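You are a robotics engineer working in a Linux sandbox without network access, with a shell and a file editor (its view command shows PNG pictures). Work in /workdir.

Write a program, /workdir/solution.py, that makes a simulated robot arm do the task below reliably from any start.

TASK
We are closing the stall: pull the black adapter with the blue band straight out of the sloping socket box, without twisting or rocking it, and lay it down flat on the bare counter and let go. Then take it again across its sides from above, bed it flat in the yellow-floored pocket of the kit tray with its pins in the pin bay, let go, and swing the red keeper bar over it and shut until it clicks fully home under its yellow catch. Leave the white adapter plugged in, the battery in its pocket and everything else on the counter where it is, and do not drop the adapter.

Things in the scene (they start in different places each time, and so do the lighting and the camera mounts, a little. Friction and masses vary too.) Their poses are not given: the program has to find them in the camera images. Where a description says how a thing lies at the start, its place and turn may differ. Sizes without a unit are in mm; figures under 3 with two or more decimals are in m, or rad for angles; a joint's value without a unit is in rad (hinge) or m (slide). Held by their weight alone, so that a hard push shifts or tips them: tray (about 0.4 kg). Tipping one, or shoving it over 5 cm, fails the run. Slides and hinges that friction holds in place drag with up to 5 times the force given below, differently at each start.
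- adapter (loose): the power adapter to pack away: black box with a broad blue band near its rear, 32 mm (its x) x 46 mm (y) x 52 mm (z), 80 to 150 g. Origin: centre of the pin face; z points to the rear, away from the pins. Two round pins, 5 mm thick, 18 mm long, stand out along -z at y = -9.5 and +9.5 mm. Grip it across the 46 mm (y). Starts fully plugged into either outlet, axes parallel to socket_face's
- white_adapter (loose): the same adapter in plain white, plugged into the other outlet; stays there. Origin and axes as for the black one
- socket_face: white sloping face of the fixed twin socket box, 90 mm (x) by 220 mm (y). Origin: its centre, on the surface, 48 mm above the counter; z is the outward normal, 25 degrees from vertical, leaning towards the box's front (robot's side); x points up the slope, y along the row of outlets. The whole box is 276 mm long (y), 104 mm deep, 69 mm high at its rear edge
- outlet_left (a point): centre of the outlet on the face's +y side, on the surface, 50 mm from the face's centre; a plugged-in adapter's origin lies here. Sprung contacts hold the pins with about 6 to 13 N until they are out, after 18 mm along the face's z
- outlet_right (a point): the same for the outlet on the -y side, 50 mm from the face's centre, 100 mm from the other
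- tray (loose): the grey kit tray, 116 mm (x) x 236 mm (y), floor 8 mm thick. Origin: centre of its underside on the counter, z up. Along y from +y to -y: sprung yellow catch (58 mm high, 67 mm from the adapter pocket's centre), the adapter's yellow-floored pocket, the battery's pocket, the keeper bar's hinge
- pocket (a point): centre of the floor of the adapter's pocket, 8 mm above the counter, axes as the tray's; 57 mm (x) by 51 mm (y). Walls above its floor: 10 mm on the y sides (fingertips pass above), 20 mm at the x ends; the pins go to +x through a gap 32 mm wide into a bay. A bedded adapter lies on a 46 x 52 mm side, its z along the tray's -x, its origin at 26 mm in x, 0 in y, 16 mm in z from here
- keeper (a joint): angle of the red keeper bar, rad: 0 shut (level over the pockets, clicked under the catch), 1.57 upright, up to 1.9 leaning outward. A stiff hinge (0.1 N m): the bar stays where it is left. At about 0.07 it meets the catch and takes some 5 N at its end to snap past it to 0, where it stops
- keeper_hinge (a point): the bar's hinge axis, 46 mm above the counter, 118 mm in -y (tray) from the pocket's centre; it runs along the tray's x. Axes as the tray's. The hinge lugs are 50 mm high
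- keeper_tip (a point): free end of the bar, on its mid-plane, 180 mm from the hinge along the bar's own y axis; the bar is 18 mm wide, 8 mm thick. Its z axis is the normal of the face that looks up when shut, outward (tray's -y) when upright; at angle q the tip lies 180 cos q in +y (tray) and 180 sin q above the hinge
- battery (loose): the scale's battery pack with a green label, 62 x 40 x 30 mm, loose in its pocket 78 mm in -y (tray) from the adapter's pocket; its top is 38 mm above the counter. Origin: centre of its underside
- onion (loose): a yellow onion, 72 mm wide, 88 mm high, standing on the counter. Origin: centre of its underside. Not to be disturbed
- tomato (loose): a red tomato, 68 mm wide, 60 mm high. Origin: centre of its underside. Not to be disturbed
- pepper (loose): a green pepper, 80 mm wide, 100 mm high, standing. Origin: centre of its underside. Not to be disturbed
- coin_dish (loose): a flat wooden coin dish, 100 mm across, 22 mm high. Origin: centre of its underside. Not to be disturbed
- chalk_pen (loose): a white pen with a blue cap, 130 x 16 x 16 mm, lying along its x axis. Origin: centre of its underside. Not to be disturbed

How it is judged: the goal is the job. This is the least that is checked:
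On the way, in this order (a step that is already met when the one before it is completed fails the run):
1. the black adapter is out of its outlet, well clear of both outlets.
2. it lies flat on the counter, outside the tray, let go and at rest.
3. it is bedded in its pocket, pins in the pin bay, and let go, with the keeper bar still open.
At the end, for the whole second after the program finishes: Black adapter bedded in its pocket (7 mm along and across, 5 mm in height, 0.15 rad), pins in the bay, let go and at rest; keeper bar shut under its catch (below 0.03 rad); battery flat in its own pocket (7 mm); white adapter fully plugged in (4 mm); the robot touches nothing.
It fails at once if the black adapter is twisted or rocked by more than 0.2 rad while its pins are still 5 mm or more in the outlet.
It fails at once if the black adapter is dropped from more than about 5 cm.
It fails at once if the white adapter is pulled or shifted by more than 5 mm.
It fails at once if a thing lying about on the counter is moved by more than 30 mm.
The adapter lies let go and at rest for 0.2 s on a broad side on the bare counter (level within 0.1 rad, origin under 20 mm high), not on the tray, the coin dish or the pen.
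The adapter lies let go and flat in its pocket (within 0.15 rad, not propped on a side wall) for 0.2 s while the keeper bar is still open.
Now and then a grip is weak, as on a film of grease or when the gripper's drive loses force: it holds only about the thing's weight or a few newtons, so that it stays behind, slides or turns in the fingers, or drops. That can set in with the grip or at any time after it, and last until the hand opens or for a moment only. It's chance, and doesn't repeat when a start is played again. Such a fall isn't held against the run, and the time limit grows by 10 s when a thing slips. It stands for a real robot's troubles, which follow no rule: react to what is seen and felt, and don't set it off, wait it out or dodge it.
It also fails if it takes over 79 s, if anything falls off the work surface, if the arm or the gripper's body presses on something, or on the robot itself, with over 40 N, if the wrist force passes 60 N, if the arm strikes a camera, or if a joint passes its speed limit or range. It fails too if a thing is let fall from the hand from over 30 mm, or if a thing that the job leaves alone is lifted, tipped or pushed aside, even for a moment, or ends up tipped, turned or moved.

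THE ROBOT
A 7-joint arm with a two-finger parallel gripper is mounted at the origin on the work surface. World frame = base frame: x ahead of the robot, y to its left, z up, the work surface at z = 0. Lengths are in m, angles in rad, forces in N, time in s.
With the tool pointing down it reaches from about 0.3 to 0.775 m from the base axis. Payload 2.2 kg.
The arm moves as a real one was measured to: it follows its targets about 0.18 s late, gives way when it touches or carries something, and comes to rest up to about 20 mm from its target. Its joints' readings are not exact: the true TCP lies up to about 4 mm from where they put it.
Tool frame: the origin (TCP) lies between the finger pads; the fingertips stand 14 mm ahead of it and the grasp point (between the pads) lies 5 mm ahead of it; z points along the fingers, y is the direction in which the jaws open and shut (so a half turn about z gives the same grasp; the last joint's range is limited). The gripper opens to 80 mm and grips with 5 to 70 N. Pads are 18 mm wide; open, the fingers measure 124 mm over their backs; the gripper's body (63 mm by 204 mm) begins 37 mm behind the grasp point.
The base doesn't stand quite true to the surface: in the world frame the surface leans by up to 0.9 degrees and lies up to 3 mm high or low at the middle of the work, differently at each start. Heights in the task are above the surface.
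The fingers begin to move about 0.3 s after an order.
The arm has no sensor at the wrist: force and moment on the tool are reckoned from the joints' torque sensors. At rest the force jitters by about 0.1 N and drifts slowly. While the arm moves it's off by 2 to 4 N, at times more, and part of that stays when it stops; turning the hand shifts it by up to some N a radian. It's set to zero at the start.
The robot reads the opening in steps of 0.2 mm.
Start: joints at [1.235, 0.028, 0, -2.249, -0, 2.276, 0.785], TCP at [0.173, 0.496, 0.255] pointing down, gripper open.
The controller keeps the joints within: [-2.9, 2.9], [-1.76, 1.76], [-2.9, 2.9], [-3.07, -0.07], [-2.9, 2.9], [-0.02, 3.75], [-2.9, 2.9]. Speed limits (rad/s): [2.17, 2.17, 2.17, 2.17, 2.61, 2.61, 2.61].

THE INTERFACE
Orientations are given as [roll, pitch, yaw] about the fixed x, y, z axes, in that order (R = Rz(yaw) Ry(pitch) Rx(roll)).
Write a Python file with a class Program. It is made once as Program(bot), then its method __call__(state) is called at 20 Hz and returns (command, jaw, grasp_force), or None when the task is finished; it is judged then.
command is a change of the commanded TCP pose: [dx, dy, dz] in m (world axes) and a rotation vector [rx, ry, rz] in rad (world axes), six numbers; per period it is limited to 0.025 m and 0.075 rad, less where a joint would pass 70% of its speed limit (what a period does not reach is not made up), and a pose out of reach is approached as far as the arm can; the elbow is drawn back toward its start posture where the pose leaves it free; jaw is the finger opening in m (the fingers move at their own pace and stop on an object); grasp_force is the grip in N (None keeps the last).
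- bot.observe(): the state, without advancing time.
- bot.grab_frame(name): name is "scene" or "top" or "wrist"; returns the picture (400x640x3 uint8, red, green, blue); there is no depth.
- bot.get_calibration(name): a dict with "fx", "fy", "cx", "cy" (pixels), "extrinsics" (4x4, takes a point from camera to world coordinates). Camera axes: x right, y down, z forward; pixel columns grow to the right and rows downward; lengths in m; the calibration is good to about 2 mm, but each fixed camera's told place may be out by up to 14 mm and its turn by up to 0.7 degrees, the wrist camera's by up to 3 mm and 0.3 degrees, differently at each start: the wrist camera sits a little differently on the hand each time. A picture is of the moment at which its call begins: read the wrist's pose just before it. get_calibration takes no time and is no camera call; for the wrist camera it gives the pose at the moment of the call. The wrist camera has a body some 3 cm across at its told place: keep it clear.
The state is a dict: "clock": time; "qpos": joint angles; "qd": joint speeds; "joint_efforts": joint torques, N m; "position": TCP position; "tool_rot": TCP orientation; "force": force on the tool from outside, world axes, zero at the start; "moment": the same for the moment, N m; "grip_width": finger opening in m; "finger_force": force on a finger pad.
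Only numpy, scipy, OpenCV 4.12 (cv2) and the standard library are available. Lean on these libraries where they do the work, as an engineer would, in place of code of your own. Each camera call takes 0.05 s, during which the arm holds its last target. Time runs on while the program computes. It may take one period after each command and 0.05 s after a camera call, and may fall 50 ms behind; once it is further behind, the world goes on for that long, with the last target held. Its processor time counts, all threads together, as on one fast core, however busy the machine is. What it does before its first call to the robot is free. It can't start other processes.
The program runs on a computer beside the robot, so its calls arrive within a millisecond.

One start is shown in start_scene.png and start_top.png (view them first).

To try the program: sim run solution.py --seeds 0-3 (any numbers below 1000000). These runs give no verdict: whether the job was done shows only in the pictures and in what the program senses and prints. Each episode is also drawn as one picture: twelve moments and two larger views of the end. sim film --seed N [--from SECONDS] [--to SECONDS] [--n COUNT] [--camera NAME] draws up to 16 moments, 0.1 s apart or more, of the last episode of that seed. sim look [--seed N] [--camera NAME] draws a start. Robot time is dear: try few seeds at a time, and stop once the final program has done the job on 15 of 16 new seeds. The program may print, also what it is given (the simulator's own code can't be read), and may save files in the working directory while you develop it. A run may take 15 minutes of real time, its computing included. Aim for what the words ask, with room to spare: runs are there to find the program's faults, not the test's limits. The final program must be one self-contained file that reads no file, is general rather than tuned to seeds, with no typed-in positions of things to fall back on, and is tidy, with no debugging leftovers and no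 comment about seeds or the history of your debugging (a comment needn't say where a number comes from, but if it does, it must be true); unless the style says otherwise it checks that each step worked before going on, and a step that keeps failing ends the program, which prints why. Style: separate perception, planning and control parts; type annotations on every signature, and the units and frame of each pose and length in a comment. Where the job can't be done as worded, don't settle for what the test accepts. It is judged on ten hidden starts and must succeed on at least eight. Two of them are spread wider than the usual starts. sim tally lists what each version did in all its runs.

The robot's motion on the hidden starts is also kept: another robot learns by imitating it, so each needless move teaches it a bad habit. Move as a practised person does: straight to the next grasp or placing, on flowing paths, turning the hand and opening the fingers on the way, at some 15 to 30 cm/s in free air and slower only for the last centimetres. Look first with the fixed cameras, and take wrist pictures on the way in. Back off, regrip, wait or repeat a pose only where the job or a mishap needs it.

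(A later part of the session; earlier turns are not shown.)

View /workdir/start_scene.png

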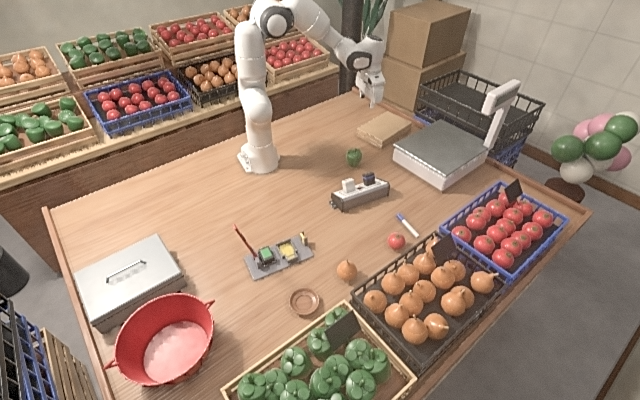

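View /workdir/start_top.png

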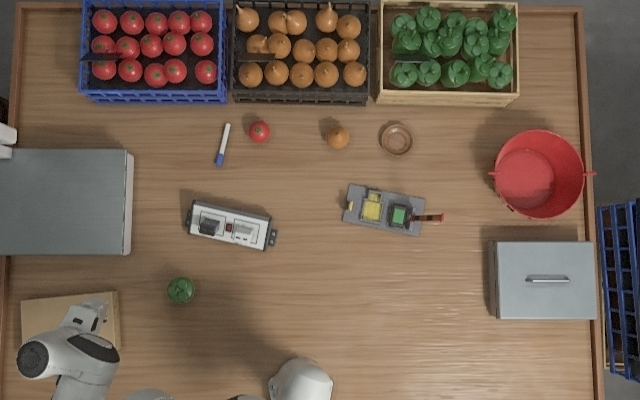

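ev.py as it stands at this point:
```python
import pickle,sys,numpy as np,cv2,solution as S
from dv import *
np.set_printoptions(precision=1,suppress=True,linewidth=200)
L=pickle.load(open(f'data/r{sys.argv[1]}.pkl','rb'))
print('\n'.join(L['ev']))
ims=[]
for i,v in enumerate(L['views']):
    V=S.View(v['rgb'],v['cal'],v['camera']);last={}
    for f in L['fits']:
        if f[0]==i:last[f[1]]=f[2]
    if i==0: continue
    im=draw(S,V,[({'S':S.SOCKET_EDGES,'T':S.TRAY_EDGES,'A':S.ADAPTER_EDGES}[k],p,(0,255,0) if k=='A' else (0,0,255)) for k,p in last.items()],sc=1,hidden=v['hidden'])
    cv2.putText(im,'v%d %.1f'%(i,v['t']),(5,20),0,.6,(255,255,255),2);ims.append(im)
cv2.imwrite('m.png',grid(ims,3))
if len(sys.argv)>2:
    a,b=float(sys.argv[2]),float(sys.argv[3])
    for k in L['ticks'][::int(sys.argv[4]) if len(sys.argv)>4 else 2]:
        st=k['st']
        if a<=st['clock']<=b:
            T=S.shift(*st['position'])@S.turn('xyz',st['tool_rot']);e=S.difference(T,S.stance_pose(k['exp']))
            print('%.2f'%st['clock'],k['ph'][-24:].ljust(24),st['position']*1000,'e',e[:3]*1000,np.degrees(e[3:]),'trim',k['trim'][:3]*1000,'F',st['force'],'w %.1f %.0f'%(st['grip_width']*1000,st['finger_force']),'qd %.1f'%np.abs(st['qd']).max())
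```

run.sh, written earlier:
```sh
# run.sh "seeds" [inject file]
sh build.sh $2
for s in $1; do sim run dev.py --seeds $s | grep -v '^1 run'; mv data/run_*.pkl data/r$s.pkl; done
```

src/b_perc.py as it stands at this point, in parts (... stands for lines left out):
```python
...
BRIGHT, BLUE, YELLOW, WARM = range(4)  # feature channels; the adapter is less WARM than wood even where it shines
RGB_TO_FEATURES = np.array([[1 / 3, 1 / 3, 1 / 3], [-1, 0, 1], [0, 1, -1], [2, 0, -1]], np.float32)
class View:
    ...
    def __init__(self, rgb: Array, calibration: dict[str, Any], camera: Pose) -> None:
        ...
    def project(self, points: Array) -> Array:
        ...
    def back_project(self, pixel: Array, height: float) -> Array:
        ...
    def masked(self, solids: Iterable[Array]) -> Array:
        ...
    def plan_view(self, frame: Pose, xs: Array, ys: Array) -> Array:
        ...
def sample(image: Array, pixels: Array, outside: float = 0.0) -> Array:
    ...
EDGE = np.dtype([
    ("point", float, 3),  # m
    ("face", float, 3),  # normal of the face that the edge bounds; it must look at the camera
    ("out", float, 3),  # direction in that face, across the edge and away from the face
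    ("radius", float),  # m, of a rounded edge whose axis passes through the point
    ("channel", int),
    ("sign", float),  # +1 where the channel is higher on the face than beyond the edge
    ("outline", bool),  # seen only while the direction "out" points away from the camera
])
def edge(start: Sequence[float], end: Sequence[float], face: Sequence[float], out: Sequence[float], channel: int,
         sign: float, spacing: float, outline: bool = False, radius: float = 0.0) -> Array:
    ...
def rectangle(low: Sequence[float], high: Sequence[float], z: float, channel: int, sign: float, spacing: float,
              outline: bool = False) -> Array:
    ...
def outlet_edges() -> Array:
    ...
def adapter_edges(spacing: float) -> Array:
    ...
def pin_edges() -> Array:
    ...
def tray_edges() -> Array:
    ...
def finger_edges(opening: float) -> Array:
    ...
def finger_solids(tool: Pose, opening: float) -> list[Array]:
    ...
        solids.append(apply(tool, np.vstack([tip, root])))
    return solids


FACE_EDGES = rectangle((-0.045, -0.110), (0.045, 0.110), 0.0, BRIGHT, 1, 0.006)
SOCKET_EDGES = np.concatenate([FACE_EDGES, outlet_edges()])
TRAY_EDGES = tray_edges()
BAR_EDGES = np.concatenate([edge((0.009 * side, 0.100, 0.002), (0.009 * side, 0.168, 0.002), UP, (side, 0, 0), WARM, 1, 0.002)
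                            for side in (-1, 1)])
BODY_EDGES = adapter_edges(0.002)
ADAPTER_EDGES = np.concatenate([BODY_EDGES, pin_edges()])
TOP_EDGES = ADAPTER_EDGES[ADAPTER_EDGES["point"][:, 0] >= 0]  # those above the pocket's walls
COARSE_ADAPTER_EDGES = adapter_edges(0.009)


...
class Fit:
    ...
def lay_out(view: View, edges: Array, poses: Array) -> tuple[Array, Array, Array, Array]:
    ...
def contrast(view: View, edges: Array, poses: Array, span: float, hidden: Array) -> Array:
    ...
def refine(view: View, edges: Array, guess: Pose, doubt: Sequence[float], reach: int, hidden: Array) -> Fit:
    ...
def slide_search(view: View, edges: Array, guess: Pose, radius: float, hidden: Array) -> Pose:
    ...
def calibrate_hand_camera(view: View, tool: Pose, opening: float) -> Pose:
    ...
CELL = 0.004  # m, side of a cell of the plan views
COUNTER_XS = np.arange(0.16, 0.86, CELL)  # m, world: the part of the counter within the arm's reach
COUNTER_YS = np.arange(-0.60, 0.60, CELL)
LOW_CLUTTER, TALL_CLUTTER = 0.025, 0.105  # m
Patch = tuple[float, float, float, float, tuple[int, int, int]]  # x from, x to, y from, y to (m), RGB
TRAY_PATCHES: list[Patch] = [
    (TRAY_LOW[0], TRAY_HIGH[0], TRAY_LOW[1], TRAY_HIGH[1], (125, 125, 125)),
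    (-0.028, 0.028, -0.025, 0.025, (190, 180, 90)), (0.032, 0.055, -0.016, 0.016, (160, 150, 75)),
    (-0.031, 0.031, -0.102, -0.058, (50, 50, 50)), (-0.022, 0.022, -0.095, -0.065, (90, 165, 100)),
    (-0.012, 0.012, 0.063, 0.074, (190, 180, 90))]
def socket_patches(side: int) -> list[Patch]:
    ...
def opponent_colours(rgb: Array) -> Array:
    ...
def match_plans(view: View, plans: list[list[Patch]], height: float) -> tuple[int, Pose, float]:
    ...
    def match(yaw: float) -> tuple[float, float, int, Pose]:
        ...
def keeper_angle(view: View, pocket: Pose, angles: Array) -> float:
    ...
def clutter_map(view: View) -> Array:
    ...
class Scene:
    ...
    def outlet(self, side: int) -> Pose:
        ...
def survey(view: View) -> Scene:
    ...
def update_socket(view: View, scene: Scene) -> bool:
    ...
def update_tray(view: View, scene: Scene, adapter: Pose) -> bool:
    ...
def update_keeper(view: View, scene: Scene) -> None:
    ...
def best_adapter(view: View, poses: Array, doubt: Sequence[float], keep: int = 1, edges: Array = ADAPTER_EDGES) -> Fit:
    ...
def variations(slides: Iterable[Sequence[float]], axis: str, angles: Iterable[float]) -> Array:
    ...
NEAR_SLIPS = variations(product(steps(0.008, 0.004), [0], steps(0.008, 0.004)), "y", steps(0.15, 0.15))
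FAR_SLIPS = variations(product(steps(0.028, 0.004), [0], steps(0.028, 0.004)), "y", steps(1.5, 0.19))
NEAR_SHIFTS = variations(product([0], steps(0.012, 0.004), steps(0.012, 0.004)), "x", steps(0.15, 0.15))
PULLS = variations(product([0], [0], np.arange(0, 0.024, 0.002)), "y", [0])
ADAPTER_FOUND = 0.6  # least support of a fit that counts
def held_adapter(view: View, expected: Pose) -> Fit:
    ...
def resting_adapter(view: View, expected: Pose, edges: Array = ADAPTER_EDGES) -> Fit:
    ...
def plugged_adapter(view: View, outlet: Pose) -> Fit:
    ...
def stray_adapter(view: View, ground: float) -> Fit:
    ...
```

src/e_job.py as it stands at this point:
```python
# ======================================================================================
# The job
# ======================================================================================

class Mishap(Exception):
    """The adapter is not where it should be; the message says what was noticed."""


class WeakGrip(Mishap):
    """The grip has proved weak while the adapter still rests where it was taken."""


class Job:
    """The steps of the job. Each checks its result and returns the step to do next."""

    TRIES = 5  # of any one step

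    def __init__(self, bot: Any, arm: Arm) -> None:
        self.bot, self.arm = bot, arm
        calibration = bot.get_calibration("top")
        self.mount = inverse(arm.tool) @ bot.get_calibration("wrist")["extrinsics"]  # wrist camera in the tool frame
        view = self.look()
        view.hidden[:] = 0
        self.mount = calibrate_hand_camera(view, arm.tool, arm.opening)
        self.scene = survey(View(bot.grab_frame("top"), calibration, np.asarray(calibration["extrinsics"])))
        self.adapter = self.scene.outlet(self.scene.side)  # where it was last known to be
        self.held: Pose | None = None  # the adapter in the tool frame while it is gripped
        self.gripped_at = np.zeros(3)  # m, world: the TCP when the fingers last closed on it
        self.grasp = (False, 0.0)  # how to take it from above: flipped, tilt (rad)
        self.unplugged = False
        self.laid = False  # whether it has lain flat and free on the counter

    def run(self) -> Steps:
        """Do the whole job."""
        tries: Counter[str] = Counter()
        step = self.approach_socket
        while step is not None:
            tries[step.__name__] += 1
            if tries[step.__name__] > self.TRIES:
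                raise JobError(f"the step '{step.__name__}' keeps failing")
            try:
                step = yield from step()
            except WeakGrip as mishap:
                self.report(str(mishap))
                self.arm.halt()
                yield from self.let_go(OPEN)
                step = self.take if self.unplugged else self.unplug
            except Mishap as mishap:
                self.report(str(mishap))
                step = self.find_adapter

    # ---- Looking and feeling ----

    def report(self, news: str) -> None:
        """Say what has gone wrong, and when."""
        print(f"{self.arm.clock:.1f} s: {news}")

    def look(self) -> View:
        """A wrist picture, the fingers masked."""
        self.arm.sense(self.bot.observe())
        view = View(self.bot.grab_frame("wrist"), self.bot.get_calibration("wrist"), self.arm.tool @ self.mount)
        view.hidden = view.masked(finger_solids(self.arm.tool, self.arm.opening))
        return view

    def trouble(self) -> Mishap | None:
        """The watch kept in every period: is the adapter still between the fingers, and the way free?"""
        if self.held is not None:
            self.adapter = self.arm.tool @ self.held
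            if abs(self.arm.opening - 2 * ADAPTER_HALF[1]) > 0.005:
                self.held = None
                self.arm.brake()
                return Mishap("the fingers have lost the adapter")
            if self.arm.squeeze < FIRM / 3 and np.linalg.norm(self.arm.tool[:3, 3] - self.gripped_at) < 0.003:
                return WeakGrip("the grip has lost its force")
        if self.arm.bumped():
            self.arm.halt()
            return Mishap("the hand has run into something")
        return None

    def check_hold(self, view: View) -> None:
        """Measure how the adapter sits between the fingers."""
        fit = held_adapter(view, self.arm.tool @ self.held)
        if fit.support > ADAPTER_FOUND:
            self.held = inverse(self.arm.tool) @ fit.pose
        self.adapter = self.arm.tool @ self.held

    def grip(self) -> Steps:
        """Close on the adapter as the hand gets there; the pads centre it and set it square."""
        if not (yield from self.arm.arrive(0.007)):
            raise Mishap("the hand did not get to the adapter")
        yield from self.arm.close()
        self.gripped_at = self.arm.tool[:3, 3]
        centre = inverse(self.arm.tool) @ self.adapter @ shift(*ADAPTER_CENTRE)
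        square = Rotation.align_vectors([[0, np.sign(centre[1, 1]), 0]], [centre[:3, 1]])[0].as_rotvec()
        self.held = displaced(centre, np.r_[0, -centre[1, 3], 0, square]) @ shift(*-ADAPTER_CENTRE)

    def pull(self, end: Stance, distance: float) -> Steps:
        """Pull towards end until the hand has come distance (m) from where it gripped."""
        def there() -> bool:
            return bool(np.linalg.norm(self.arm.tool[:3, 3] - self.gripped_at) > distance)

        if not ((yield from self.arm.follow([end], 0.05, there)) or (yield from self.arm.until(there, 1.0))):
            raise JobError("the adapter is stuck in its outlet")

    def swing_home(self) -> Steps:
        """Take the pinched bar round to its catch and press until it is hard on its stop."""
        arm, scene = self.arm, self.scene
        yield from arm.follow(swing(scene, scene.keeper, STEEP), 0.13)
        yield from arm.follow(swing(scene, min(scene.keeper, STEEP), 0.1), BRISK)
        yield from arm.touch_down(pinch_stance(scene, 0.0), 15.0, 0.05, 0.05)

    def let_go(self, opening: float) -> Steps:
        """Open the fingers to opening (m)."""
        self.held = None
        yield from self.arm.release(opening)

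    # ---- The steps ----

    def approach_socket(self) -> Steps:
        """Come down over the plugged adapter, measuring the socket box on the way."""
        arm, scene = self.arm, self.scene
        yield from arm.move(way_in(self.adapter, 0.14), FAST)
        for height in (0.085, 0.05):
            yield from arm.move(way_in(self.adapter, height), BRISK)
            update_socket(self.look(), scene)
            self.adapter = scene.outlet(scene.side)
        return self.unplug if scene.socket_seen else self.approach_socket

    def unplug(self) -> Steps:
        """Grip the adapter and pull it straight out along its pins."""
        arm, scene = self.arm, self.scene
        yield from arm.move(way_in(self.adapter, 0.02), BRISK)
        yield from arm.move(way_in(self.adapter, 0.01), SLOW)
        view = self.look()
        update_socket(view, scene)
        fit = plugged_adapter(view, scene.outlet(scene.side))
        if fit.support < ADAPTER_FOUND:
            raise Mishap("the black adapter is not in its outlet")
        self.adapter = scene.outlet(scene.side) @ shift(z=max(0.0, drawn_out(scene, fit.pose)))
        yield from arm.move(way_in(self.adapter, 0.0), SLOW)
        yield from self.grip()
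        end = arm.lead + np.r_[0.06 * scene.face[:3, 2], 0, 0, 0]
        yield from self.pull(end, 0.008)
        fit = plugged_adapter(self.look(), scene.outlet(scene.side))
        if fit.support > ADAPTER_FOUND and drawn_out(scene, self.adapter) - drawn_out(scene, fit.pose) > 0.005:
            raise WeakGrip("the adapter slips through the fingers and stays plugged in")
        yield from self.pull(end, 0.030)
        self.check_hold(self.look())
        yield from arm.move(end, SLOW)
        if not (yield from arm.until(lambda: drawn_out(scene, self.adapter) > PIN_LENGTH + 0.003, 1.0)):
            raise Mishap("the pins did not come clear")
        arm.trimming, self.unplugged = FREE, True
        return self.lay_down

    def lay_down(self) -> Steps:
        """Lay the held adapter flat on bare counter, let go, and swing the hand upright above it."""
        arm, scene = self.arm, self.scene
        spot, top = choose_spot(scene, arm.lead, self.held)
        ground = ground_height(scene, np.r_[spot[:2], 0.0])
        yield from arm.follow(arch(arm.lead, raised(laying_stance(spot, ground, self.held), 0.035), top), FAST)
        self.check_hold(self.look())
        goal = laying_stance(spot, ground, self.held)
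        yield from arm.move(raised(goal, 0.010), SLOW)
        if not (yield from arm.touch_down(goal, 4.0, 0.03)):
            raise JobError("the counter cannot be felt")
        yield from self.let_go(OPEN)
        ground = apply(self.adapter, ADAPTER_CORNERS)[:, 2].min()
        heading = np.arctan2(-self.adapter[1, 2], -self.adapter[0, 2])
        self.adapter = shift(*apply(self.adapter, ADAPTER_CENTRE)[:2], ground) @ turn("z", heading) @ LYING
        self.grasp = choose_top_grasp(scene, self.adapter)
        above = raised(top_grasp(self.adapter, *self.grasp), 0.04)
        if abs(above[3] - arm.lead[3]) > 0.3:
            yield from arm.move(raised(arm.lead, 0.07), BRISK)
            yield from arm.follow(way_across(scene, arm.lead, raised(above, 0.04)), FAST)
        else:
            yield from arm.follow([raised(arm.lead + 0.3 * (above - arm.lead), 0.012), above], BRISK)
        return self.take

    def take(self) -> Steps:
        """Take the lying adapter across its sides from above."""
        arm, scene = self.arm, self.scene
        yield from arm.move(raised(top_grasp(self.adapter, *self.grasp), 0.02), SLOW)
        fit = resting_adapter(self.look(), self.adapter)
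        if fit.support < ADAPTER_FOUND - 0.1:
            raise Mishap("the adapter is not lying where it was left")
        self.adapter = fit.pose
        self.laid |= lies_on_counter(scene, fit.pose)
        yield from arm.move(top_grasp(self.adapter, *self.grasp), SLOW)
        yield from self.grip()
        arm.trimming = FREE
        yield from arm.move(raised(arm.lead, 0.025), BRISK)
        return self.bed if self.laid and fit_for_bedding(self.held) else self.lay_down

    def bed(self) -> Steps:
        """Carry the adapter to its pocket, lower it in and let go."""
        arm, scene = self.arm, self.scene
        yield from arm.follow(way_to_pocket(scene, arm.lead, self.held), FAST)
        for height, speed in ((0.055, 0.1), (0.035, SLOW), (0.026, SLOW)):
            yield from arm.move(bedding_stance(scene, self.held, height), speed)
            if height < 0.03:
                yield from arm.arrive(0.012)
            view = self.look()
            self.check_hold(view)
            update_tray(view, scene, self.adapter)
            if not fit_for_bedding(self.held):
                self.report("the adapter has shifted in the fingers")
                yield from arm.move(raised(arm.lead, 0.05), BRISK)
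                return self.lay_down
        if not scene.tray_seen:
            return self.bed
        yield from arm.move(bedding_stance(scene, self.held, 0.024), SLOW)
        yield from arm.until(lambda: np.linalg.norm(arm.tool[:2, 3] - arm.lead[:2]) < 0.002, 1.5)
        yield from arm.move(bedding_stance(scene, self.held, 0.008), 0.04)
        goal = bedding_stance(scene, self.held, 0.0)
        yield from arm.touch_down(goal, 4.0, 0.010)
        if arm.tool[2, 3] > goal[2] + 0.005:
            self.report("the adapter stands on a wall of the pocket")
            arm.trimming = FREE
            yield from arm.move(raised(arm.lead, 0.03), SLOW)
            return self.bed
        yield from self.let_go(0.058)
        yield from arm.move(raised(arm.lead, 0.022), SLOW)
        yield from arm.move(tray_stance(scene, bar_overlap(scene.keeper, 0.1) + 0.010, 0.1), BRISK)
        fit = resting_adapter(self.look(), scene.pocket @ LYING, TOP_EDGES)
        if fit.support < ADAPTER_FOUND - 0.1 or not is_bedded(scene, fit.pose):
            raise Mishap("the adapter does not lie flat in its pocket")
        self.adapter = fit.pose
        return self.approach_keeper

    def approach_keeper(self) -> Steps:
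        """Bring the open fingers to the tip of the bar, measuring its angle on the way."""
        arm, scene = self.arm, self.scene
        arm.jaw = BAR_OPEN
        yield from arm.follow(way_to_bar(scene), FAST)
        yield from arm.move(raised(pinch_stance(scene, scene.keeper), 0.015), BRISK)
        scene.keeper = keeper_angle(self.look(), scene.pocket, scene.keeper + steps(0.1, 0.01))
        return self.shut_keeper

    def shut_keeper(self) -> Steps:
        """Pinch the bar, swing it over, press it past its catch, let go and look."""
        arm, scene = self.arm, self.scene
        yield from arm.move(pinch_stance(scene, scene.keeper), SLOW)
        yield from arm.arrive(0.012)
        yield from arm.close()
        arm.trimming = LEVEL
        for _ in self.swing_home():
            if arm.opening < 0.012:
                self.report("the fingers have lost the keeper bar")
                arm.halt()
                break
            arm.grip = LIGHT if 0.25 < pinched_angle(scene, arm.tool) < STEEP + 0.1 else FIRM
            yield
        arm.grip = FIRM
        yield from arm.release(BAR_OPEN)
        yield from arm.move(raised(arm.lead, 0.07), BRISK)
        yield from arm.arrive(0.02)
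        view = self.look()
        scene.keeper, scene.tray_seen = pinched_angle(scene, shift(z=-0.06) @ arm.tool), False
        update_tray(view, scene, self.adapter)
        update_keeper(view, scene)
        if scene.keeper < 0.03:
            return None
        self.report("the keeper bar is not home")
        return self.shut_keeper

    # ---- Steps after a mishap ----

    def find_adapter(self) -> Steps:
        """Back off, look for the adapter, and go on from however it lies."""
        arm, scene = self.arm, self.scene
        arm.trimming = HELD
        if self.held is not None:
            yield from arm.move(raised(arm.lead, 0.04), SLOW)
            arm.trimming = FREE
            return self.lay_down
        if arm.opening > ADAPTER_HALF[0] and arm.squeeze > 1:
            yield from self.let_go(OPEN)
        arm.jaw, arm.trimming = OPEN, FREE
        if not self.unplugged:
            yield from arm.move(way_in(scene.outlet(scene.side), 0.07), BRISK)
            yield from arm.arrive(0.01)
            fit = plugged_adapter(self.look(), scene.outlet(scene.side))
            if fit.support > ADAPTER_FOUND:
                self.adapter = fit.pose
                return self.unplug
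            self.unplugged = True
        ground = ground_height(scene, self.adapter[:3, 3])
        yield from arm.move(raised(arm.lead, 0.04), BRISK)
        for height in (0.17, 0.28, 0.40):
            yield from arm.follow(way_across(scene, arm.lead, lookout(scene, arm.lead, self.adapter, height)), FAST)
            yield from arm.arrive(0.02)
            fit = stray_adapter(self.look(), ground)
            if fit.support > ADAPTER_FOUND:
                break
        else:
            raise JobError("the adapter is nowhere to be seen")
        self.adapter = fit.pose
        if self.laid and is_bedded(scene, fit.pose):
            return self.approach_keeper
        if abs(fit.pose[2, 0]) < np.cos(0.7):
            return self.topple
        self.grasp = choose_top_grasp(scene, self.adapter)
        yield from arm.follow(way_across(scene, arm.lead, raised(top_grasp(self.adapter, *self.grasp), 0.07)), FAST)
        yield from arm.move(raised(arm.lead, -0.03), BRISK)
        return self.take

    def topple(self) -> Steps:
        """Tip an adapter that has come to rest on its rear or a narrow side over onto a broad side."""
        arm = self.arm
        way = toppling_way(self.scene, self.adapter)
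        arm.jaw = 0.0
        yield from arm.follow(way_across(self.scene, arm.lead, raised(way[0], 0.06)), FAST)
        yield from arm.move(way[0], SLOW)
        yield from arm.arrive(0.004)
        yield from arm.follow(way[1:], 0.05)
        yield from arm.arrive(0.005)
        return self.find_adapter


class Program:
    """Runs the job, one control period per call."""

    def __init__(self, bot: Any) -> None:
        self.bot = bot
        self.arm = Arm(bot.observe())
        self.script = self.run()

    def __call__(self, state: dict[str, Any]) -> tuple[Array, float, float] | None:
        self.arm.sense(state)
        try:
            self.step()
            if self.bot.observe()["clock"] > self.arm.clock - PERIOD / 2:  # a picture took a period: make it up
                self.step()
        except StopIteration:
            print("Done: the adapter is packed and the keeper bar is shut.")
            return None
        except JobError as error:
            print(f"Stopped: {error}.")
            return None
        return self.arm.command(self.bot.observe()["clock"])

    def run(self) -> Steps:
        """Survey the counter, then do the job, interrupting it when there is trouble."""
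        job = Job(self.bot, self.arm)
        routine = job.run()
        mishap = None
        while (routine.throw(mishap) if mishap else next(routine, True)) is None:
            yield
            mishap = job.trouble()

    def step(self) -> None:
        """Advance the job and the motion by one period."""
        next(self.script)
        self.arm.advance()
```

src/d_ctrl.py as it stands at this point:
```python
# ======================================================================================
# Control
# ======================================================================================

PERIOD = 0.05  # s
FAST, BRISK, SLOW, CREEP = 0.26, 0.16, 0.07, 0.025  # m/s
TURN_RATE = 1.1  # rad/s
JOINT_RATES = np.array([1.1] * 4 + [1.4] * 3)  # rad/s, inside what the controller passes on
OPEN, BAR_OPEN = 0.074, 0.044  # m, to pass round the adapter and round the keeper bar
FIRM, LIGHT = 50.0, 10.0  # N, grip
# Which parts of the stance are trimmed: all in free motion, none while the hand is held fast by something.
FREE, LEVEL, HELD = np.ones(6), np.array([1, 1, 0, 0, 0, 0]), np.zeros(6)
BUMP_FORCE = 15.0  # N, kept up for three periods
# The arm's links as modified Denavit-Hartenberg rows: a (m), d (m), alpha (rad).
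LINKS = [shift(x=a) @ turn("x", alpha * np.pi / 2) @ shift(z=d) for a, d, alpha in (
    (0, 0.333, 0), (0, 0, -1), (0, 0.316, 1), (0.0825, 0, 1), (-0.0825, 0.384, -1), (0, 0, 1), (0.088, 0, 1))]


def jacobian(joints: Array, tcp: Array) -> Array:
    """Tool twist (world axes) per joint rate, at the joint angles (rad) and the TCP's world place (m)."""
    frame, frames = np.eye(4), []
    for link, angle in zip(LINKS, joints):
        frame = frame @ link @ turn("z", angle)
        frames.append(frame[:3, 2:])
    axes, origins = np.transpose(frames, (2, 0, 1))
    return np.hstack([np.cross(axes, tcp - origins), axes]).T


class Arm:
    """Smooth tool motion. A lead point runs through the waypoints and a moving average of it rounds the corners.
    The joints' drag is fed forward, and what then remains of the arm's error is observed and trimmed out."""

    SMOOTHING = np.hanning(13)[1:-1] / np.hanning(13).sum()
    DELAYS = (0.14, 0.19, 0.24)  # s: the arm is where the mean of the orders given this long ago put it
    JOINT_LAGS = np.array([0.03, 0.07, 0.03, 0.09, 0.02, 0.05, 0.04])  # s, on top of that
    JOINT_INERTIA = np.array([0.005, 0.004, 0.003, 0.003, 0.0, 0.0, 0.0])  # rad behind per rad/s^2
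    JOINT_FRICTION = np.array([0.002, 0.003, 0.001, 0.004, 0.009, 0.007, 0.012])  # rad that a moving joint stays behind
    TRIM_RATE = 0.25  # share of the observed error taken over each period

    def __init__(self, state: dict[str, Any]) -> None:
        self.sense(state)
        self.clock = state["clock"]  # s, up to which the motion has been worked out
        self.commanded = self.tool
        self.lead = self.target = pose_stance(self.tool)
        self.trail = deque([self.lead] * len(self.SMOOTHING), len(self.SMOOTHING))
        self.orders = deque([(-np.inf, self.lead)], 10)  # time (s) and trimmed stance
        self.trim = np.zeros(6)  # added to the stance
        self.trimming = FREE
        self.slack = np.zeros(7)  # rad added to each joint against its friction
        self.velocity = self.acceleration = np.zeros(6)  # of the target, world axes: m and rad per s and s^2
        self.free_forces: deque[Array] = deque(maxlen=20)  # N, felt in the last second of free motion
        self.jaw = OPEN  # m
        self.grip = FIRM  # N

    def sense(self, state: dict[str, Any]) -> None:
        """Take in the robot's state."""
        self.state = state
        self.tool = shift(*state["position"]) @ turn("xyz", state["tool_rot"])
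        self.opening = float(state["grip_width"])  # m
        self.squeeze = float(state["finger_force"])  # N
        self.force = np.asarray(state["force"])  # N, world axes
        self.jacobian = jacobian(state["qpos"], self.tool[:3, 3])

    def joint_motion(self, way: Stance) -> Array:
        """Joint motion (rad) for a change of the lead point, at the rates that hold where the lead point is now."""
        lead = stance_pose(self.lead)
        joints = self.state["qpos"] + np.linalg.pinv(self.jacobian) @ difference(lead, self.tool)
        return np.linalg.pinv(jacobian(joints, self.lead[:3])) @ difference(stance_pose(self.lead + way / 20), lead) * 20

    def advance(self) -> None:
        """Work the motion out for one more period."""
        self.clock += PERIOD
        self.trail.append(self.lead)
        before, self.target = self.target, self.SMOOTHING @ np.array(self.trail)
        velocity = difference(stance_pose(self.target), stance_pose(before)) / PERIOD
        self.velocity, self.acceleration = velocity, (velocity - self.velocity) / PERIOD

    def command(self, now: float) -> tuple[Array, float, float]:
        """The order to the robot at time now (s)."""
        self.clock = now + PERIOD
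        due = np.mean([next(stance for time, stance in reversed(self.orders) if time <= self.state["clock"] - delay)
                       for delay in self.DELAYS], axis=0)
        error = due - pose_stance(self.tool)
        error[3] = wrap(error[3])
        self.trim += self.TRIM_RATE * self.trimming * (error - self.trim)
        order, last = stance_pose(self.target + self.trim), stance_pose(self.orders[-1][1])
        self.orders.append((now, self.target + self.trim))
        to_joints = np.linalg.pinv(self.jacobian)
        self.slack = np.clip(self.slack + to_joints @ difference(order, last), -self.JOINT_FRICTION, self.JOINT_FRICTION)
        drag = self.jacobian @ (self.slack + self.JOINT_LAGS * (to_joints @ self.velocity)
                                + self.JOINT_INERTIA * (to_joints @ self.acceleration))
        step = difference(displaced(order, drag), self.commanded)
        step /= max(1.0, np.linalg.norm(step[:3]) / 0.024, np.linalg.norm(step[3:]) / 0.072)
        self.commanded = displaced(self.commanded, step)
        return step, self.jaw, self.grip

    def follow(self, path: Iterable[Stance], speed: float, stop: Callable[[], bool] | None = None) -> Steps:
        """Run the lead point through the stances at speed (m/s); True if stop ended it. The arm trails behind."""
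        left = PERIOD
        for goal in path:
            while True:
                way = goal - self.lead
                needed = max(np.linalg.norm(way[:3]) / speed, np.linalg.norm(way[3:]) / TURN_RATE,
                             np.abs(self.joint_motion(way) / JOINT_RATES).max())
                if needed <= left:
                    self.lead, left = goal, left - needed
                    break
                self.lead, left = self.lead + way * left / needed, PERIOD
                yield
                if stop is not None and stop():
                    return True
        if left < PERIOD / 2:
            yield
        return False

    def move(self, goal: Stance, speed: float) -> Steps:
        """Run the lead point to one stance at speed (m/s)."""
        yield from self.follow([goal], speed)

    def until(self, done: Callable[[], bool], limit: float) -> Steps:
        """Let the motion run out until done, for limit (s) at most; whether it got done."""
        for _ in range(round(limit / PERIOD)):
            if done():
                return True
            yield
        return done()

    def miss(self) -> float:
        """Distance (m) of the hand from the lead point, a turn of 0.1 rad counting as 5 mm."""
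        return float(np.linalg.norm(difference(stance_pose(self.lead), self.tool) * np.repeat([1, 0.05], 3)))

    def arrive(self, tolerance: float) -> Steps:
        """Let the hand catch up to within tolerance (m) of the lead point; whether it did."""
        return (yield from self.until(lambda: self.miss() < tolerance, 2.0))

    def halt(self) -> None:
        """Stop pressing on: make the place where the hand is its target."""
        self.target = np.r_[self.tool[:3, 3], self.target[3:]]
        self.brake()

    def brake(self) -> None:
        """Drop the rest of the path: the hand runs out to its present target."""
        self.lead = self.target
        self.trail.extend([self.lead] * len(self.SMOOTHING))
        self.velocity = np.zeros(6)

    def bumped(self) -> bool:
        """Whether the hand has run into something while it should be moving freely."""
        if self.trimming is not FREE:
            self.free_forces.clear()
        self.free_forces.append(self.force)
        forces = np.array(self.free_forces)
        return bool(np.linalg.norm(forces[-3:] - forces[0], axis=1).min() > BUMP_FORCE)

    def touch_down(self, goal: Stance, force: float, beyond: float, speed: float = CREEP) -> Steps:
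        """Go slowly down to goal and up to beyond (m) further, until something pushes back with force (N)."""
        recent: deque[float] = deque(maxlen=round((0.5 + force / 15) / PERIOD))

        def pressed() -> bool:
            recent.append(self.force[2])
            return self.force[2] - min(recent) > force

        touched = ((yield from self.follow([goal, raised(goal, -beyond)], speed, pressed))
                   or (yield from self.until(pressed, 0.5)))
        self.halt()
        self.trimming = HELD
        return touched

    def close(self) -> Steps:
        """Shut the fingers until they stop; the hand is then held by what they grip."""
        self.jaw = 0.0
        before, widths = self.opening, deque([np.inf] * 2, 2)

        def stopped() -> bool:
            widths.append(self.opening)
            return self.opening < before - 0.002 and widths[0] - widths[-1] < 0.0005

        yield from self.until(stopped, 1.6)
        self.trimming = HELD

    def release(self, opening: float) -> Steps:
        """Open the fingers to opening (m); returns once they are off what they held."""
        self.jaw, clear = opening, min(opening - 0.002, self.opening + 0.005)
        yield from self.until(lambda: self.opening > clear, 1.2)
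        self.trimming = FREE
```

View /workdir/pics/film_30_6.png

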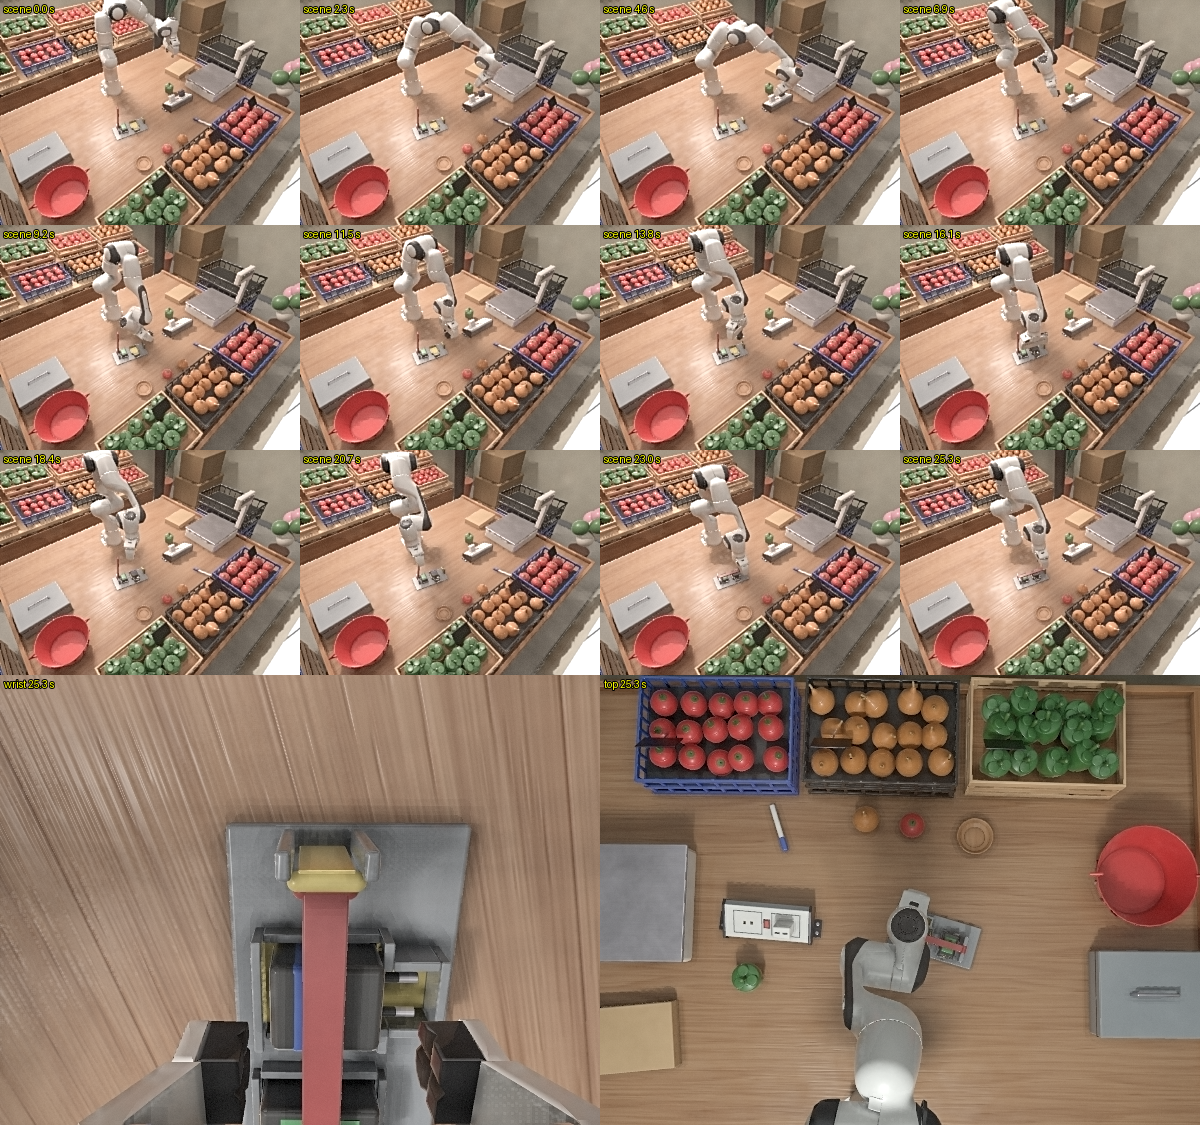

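```bash
cd /workdir; cat > ed.py <<'E'
def sub(f,a,b):
    f={'a':'src/a_head.py','b':'src/b_perc.py','c':'src/c_plan.py','d':'src/d_ctrl.py','e':'src/e_job.py'}.get(f,f)
    s=open(f).read();assert s.count(a)==1,(f,a,s.count(a));open(f,'w').write(s.replace(a,b))
E
python3 - <<'E'
from ed import sub
sub('b',"""np.concatenate([edge((0.009 * side, 0.100, 0.002), (0.009 * side, 0.168, 0.002), UP, (side, 0, 0), WARM, 1, 0.002)
                            for side in (-1, 1)])""","""np.concatenate([edge((x, 0.100, BAR_HALF_THICKNESS), (x, 0.168, BAR_HALF_THICKNESS), UP, (np.sign(x), 0, 0),
                                 WARM, 1, 0.002) for x in (-0.009, 0.009)])""")
sub('e','''        """Bring the open fingers to the tip of the bar, measuring its angle on the way."""
        arm, scene = self.arm, self.scene
        arm.jaw = BAR_OPEN
        yield from arm.follow(way_to_bar(scene), FAST)
        yield from arm.move(raised(pinch_stance(scene, scene.keeper), 0.015), BRISK)
        scene.keeper = keeper_angle(self.look(), scene.pocket, scene.keeper + steps(0.1, 0.01))
''','''        """Bring the open fingers up to the tip of the bar."""
        self.arm.jaw = BAR_OPEN
        yield from self.arm.follow(way_to_bar(self.scene), FAST)
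''')
sub('e','''        yield from arm.move(pinch_stance(scene, scene.keeper), SLOW)
''','''        pinch = pinch_stance(scene, scene.keeper)
        yield from arm.move(raised(pinch, 0.012), BRISK)
        yield from arm.move(pinch, SLOW)
''')
sub('e',"arm.touch_down(pinch_stance(scene, 0.0), 15.0, 0.05, 0.05)","arm.touch_down(pinch_stance(scene, 0.0), 15.0, 0.05, speed=0.05, lasting=2)")
sub('d','''    def touch_down(self, goal: Stance, force: float, beyond: float, speed: float = CREEP) -> Steps:
        """Go slowly down to goal and up to beyond (m) further, until something pushes back with force (N)."""
''','''    def touch_down(self, goal: Stance, force: float, beyond: float, speed: float = CREEP, lasting: int = 1) -> Steps:
        """Go down to goal at speed (m/s) and up to beyond (m) further, until something pushes back with force (N)
        for a number of periods (lasting); whether it did."""
''')
sub('d',"return self.force[2] - min(recent) > force","return min(list(recent)[-lasting:]) - min(recent) > force")
sub('e','''        routine = job.run()
        mishap = None
        while (routine.throw(mishap) if mishap else next(routine, True)) is None:
            yield
            mishap = job.trouble()
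''','''        routine = job.run()
        for _ in routine:
            yield
            while mishap := job.trouble():
                routine.throw(mishap)
                yield
''')
E
cat > inj.py <<'E'

_I={}
def inject(s,st,ph,r):
    import json
    phase,delay=json.load(open('/workdir/inj.json'))
    if ph.startswith(phase) and 't0' not in _I: _I['t0']=st['clock']+delay
    if 't0' in _I and 0<=st['clock']-_I['t0']<0.3: return r[0],st['grip_width']+0.008,r[2]
    return r
E
cat > irun.sh <<'E'
# irun.sh seed phase delay
echo "[\"$2\",$3]" > inj.json; sh run.sh $1 inj.py
E
sh irun.sh 1 lay_down 0.9; sh irun.sh 2 bed 1.0; for s in 1 2; do python3 ev.py $s | cut -c1-150; cp m.png m$s.png; done
```

```text
seed 1: ran (24.04 s, 0.69 s of it while the program computed)
  peaks (forces smoothed over 0.04 s; joint_speed as a share of its limit): {'wrist_N': 22.0, 'joint_speed': 0.62}
  printed:
    6.5 s: the fingers have lost the adapter
    Done: the adapter is packed and the keeper bar is shut.
seed 1 drawn, picture: /workdir/pics/film_31_1.png
seed 2: ran (17.98 s, 1.13 s of it while the program computed)
  peaks (forces smoothed over 0.04 s; joint_speed as a share of its limit): {'wrist_N': 8.64, 'joint_speed': 0.7}
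  printed:
    14.1 s: the fingers have lost the adapter
    Stopped: the adapter lies where the hand has no room to take it.
seed 2 drawn, picture: /workdir/pics/film_32_2.png
0.00 v0 keeper_angle 7ms 1.5299999999999978
0.00 == ['approach_socket']
2.09 v1 update_socket 16ms True sup 0.94 n 148 [454.2 279.8  48.5] [ -1.5 -24.6  14.3]
2.39 v2 update_socket 0ms True sup 0.99 n 155 [453.9 280.7  48. ] [ -1.8 -24.4  14.6]
2.39 == ['unplug']
2.74 v3 update_socket 0ms True sup 0.96 n 128 [453.6 281.6  47.2] [ -1.9 -24.4  14.8]
2.74 v3 plugged_adapter 4ms sup 0.96 n 123 [455.  231.2  72.5] zaxis [-0.398 -0.074  0.914]
4.89 v4 plugged_adapter 0ms sup 0.91 n 39 [450.9 230.8  81.1] zaxis [-0.399 -0.082  0.913]
5.19 v5 held_adapter 5ms sup 0.94 n 78 [-0.4  0.4 10.8] zaxis [-0.755 -0.001 -0.656]
5.19 v5 choose_spot 11ms (array([ 0.50836887, -0.04075649,  1.22      ]), 0.11923364882809948)
5.19 == ['lay_down']
6.49 == ['find_adapter']
7.19 v6 stray_adapter 401ms sup 0.81 n 153 [470.3  22.9  16.7] zaxis [-0.981 -0.189  0.036]
7.19 v6 choose_top_grasp 0ms (False, 0.0)
8.39 == ['take']
8.69 v7 resting_adapter 8ms sup 0.78 n 126 [471.   23.2  15.6] zaxis [-0.979 -0.198  0.052]
10.29 == ['bed']
11.89 v8 held_adapter 7ms sup 0.68 n 52 [-0.1  0.2 11.3] zaxis [-1.  0.  0.]
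11.89 v8 update_tray 3ms True sup 0.69 n 100 [ 585.2 -270.     7.2] [ -0.5   0.4 -14. ]
12.24 v9 held_adapter 4ms sup 0.73 n 56 [ 0.1  0.3 10.8] zaxis [-1.     0.001 -0.005]
12.24 v9 update_tray 4ms True sup 0.81 n 91 [ 586.2 -269.6    6.5] [ -0.6   0.7 -14.1]
12.64 v10 held_adapter 8ms sup 0.68 n 52 [ 0.4  0.3 10.3] zaxis [-1.     0.001  0.003]
12.64 v10 update_tray 0ms True sup 0.76 n 71 [ 586.4 -269.5    6.8] [ -0.6   1.  -14.1]
15.69 v11 resting_adapter 7ms sup 0.85 n 86 [ 588.1 -271.    23.5] zaxis [-0.972  0.234 -0.006]
15.69 == ['approach_keeper']
17.19 == ['shut_keeper']
22.54 v12 update_tray 4ms True sup 0.91 n 52 [ 588.  -275.5    7.1] [ -0.6   1.  -14.1]
22.54 v12 update_keeper 4ms -0.000
22.54 == []
0.00 v0 keeper_angle 8ms 1.649999999999997
0.00 == ['approach_socket']
2.15 v1 update_socket 18ms True sup 0.91 n 146 [500.1 312.3  49.7] [ -1.  -25.6 -15.7]
2.40 v2 update_socket 0ms True sup 0.98 n 157 [499.2 313.6  48.8] [ -1.5 -25.8 -15.1]
2.40 == ['unplug']
2.75 v3 update_socket 2ms True sup 0.96 n 130 [498.8 314.9  48.8] [ -1.5 -25.7 -15. ]
2.75 v3 plugged_adapter 3ms sup 0.84 n 107 [474.1 270.4  72.7] zaxis [-0.423  0.137  0.896]
4.95 v4 plugged_adapter 3ms sup 0.92 n 57 [470.6 272.8  80.4] zaxis [-0.407  0.13   0.904]
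5.30 v5 held_adapter 4ms sup 0.83 n 80 [ 1.6  0.2 11.5] zaxis [-0.775 -0.001 -0.632]
5.30 v5 choose_spot 8ms (array([0.38060001, 0.08510955, 1.52      ]), 0.12082043571630935)
5.30 == ['lay_down']
8.10 v6 held_adapter 8ms sup 0.92 n 88 [ 1.6  0.  11.2] zaxis [-0.769 -0.003 -0.639]
9.85 v6 choose_top_grasp 1ms (False, 0.0)
10.80 == ['take']
11.10 v7 resting_adapter 9ms sup 0.85 n 143 [383.9  86.3  16.3] zaxis [-0.075 -0.997  0.008]
12.65 == ['bed']
14.05 == ['find_adapter']
14.80 v8 stray_adapter 430ms sup 0.58 n 89 [475.6 -87.8  24.5] zaxis [-0.851 -0.499  0.162]
16.02 v9 stray_adapter 434ms sup 0.64 n 95 [ 479.7 -100.1   17.8] zaxis [-0.875 -0.485  0.012]
16.02 == []
```

View /workdir/m2.png

View /workdir/pics/film_32_2.png

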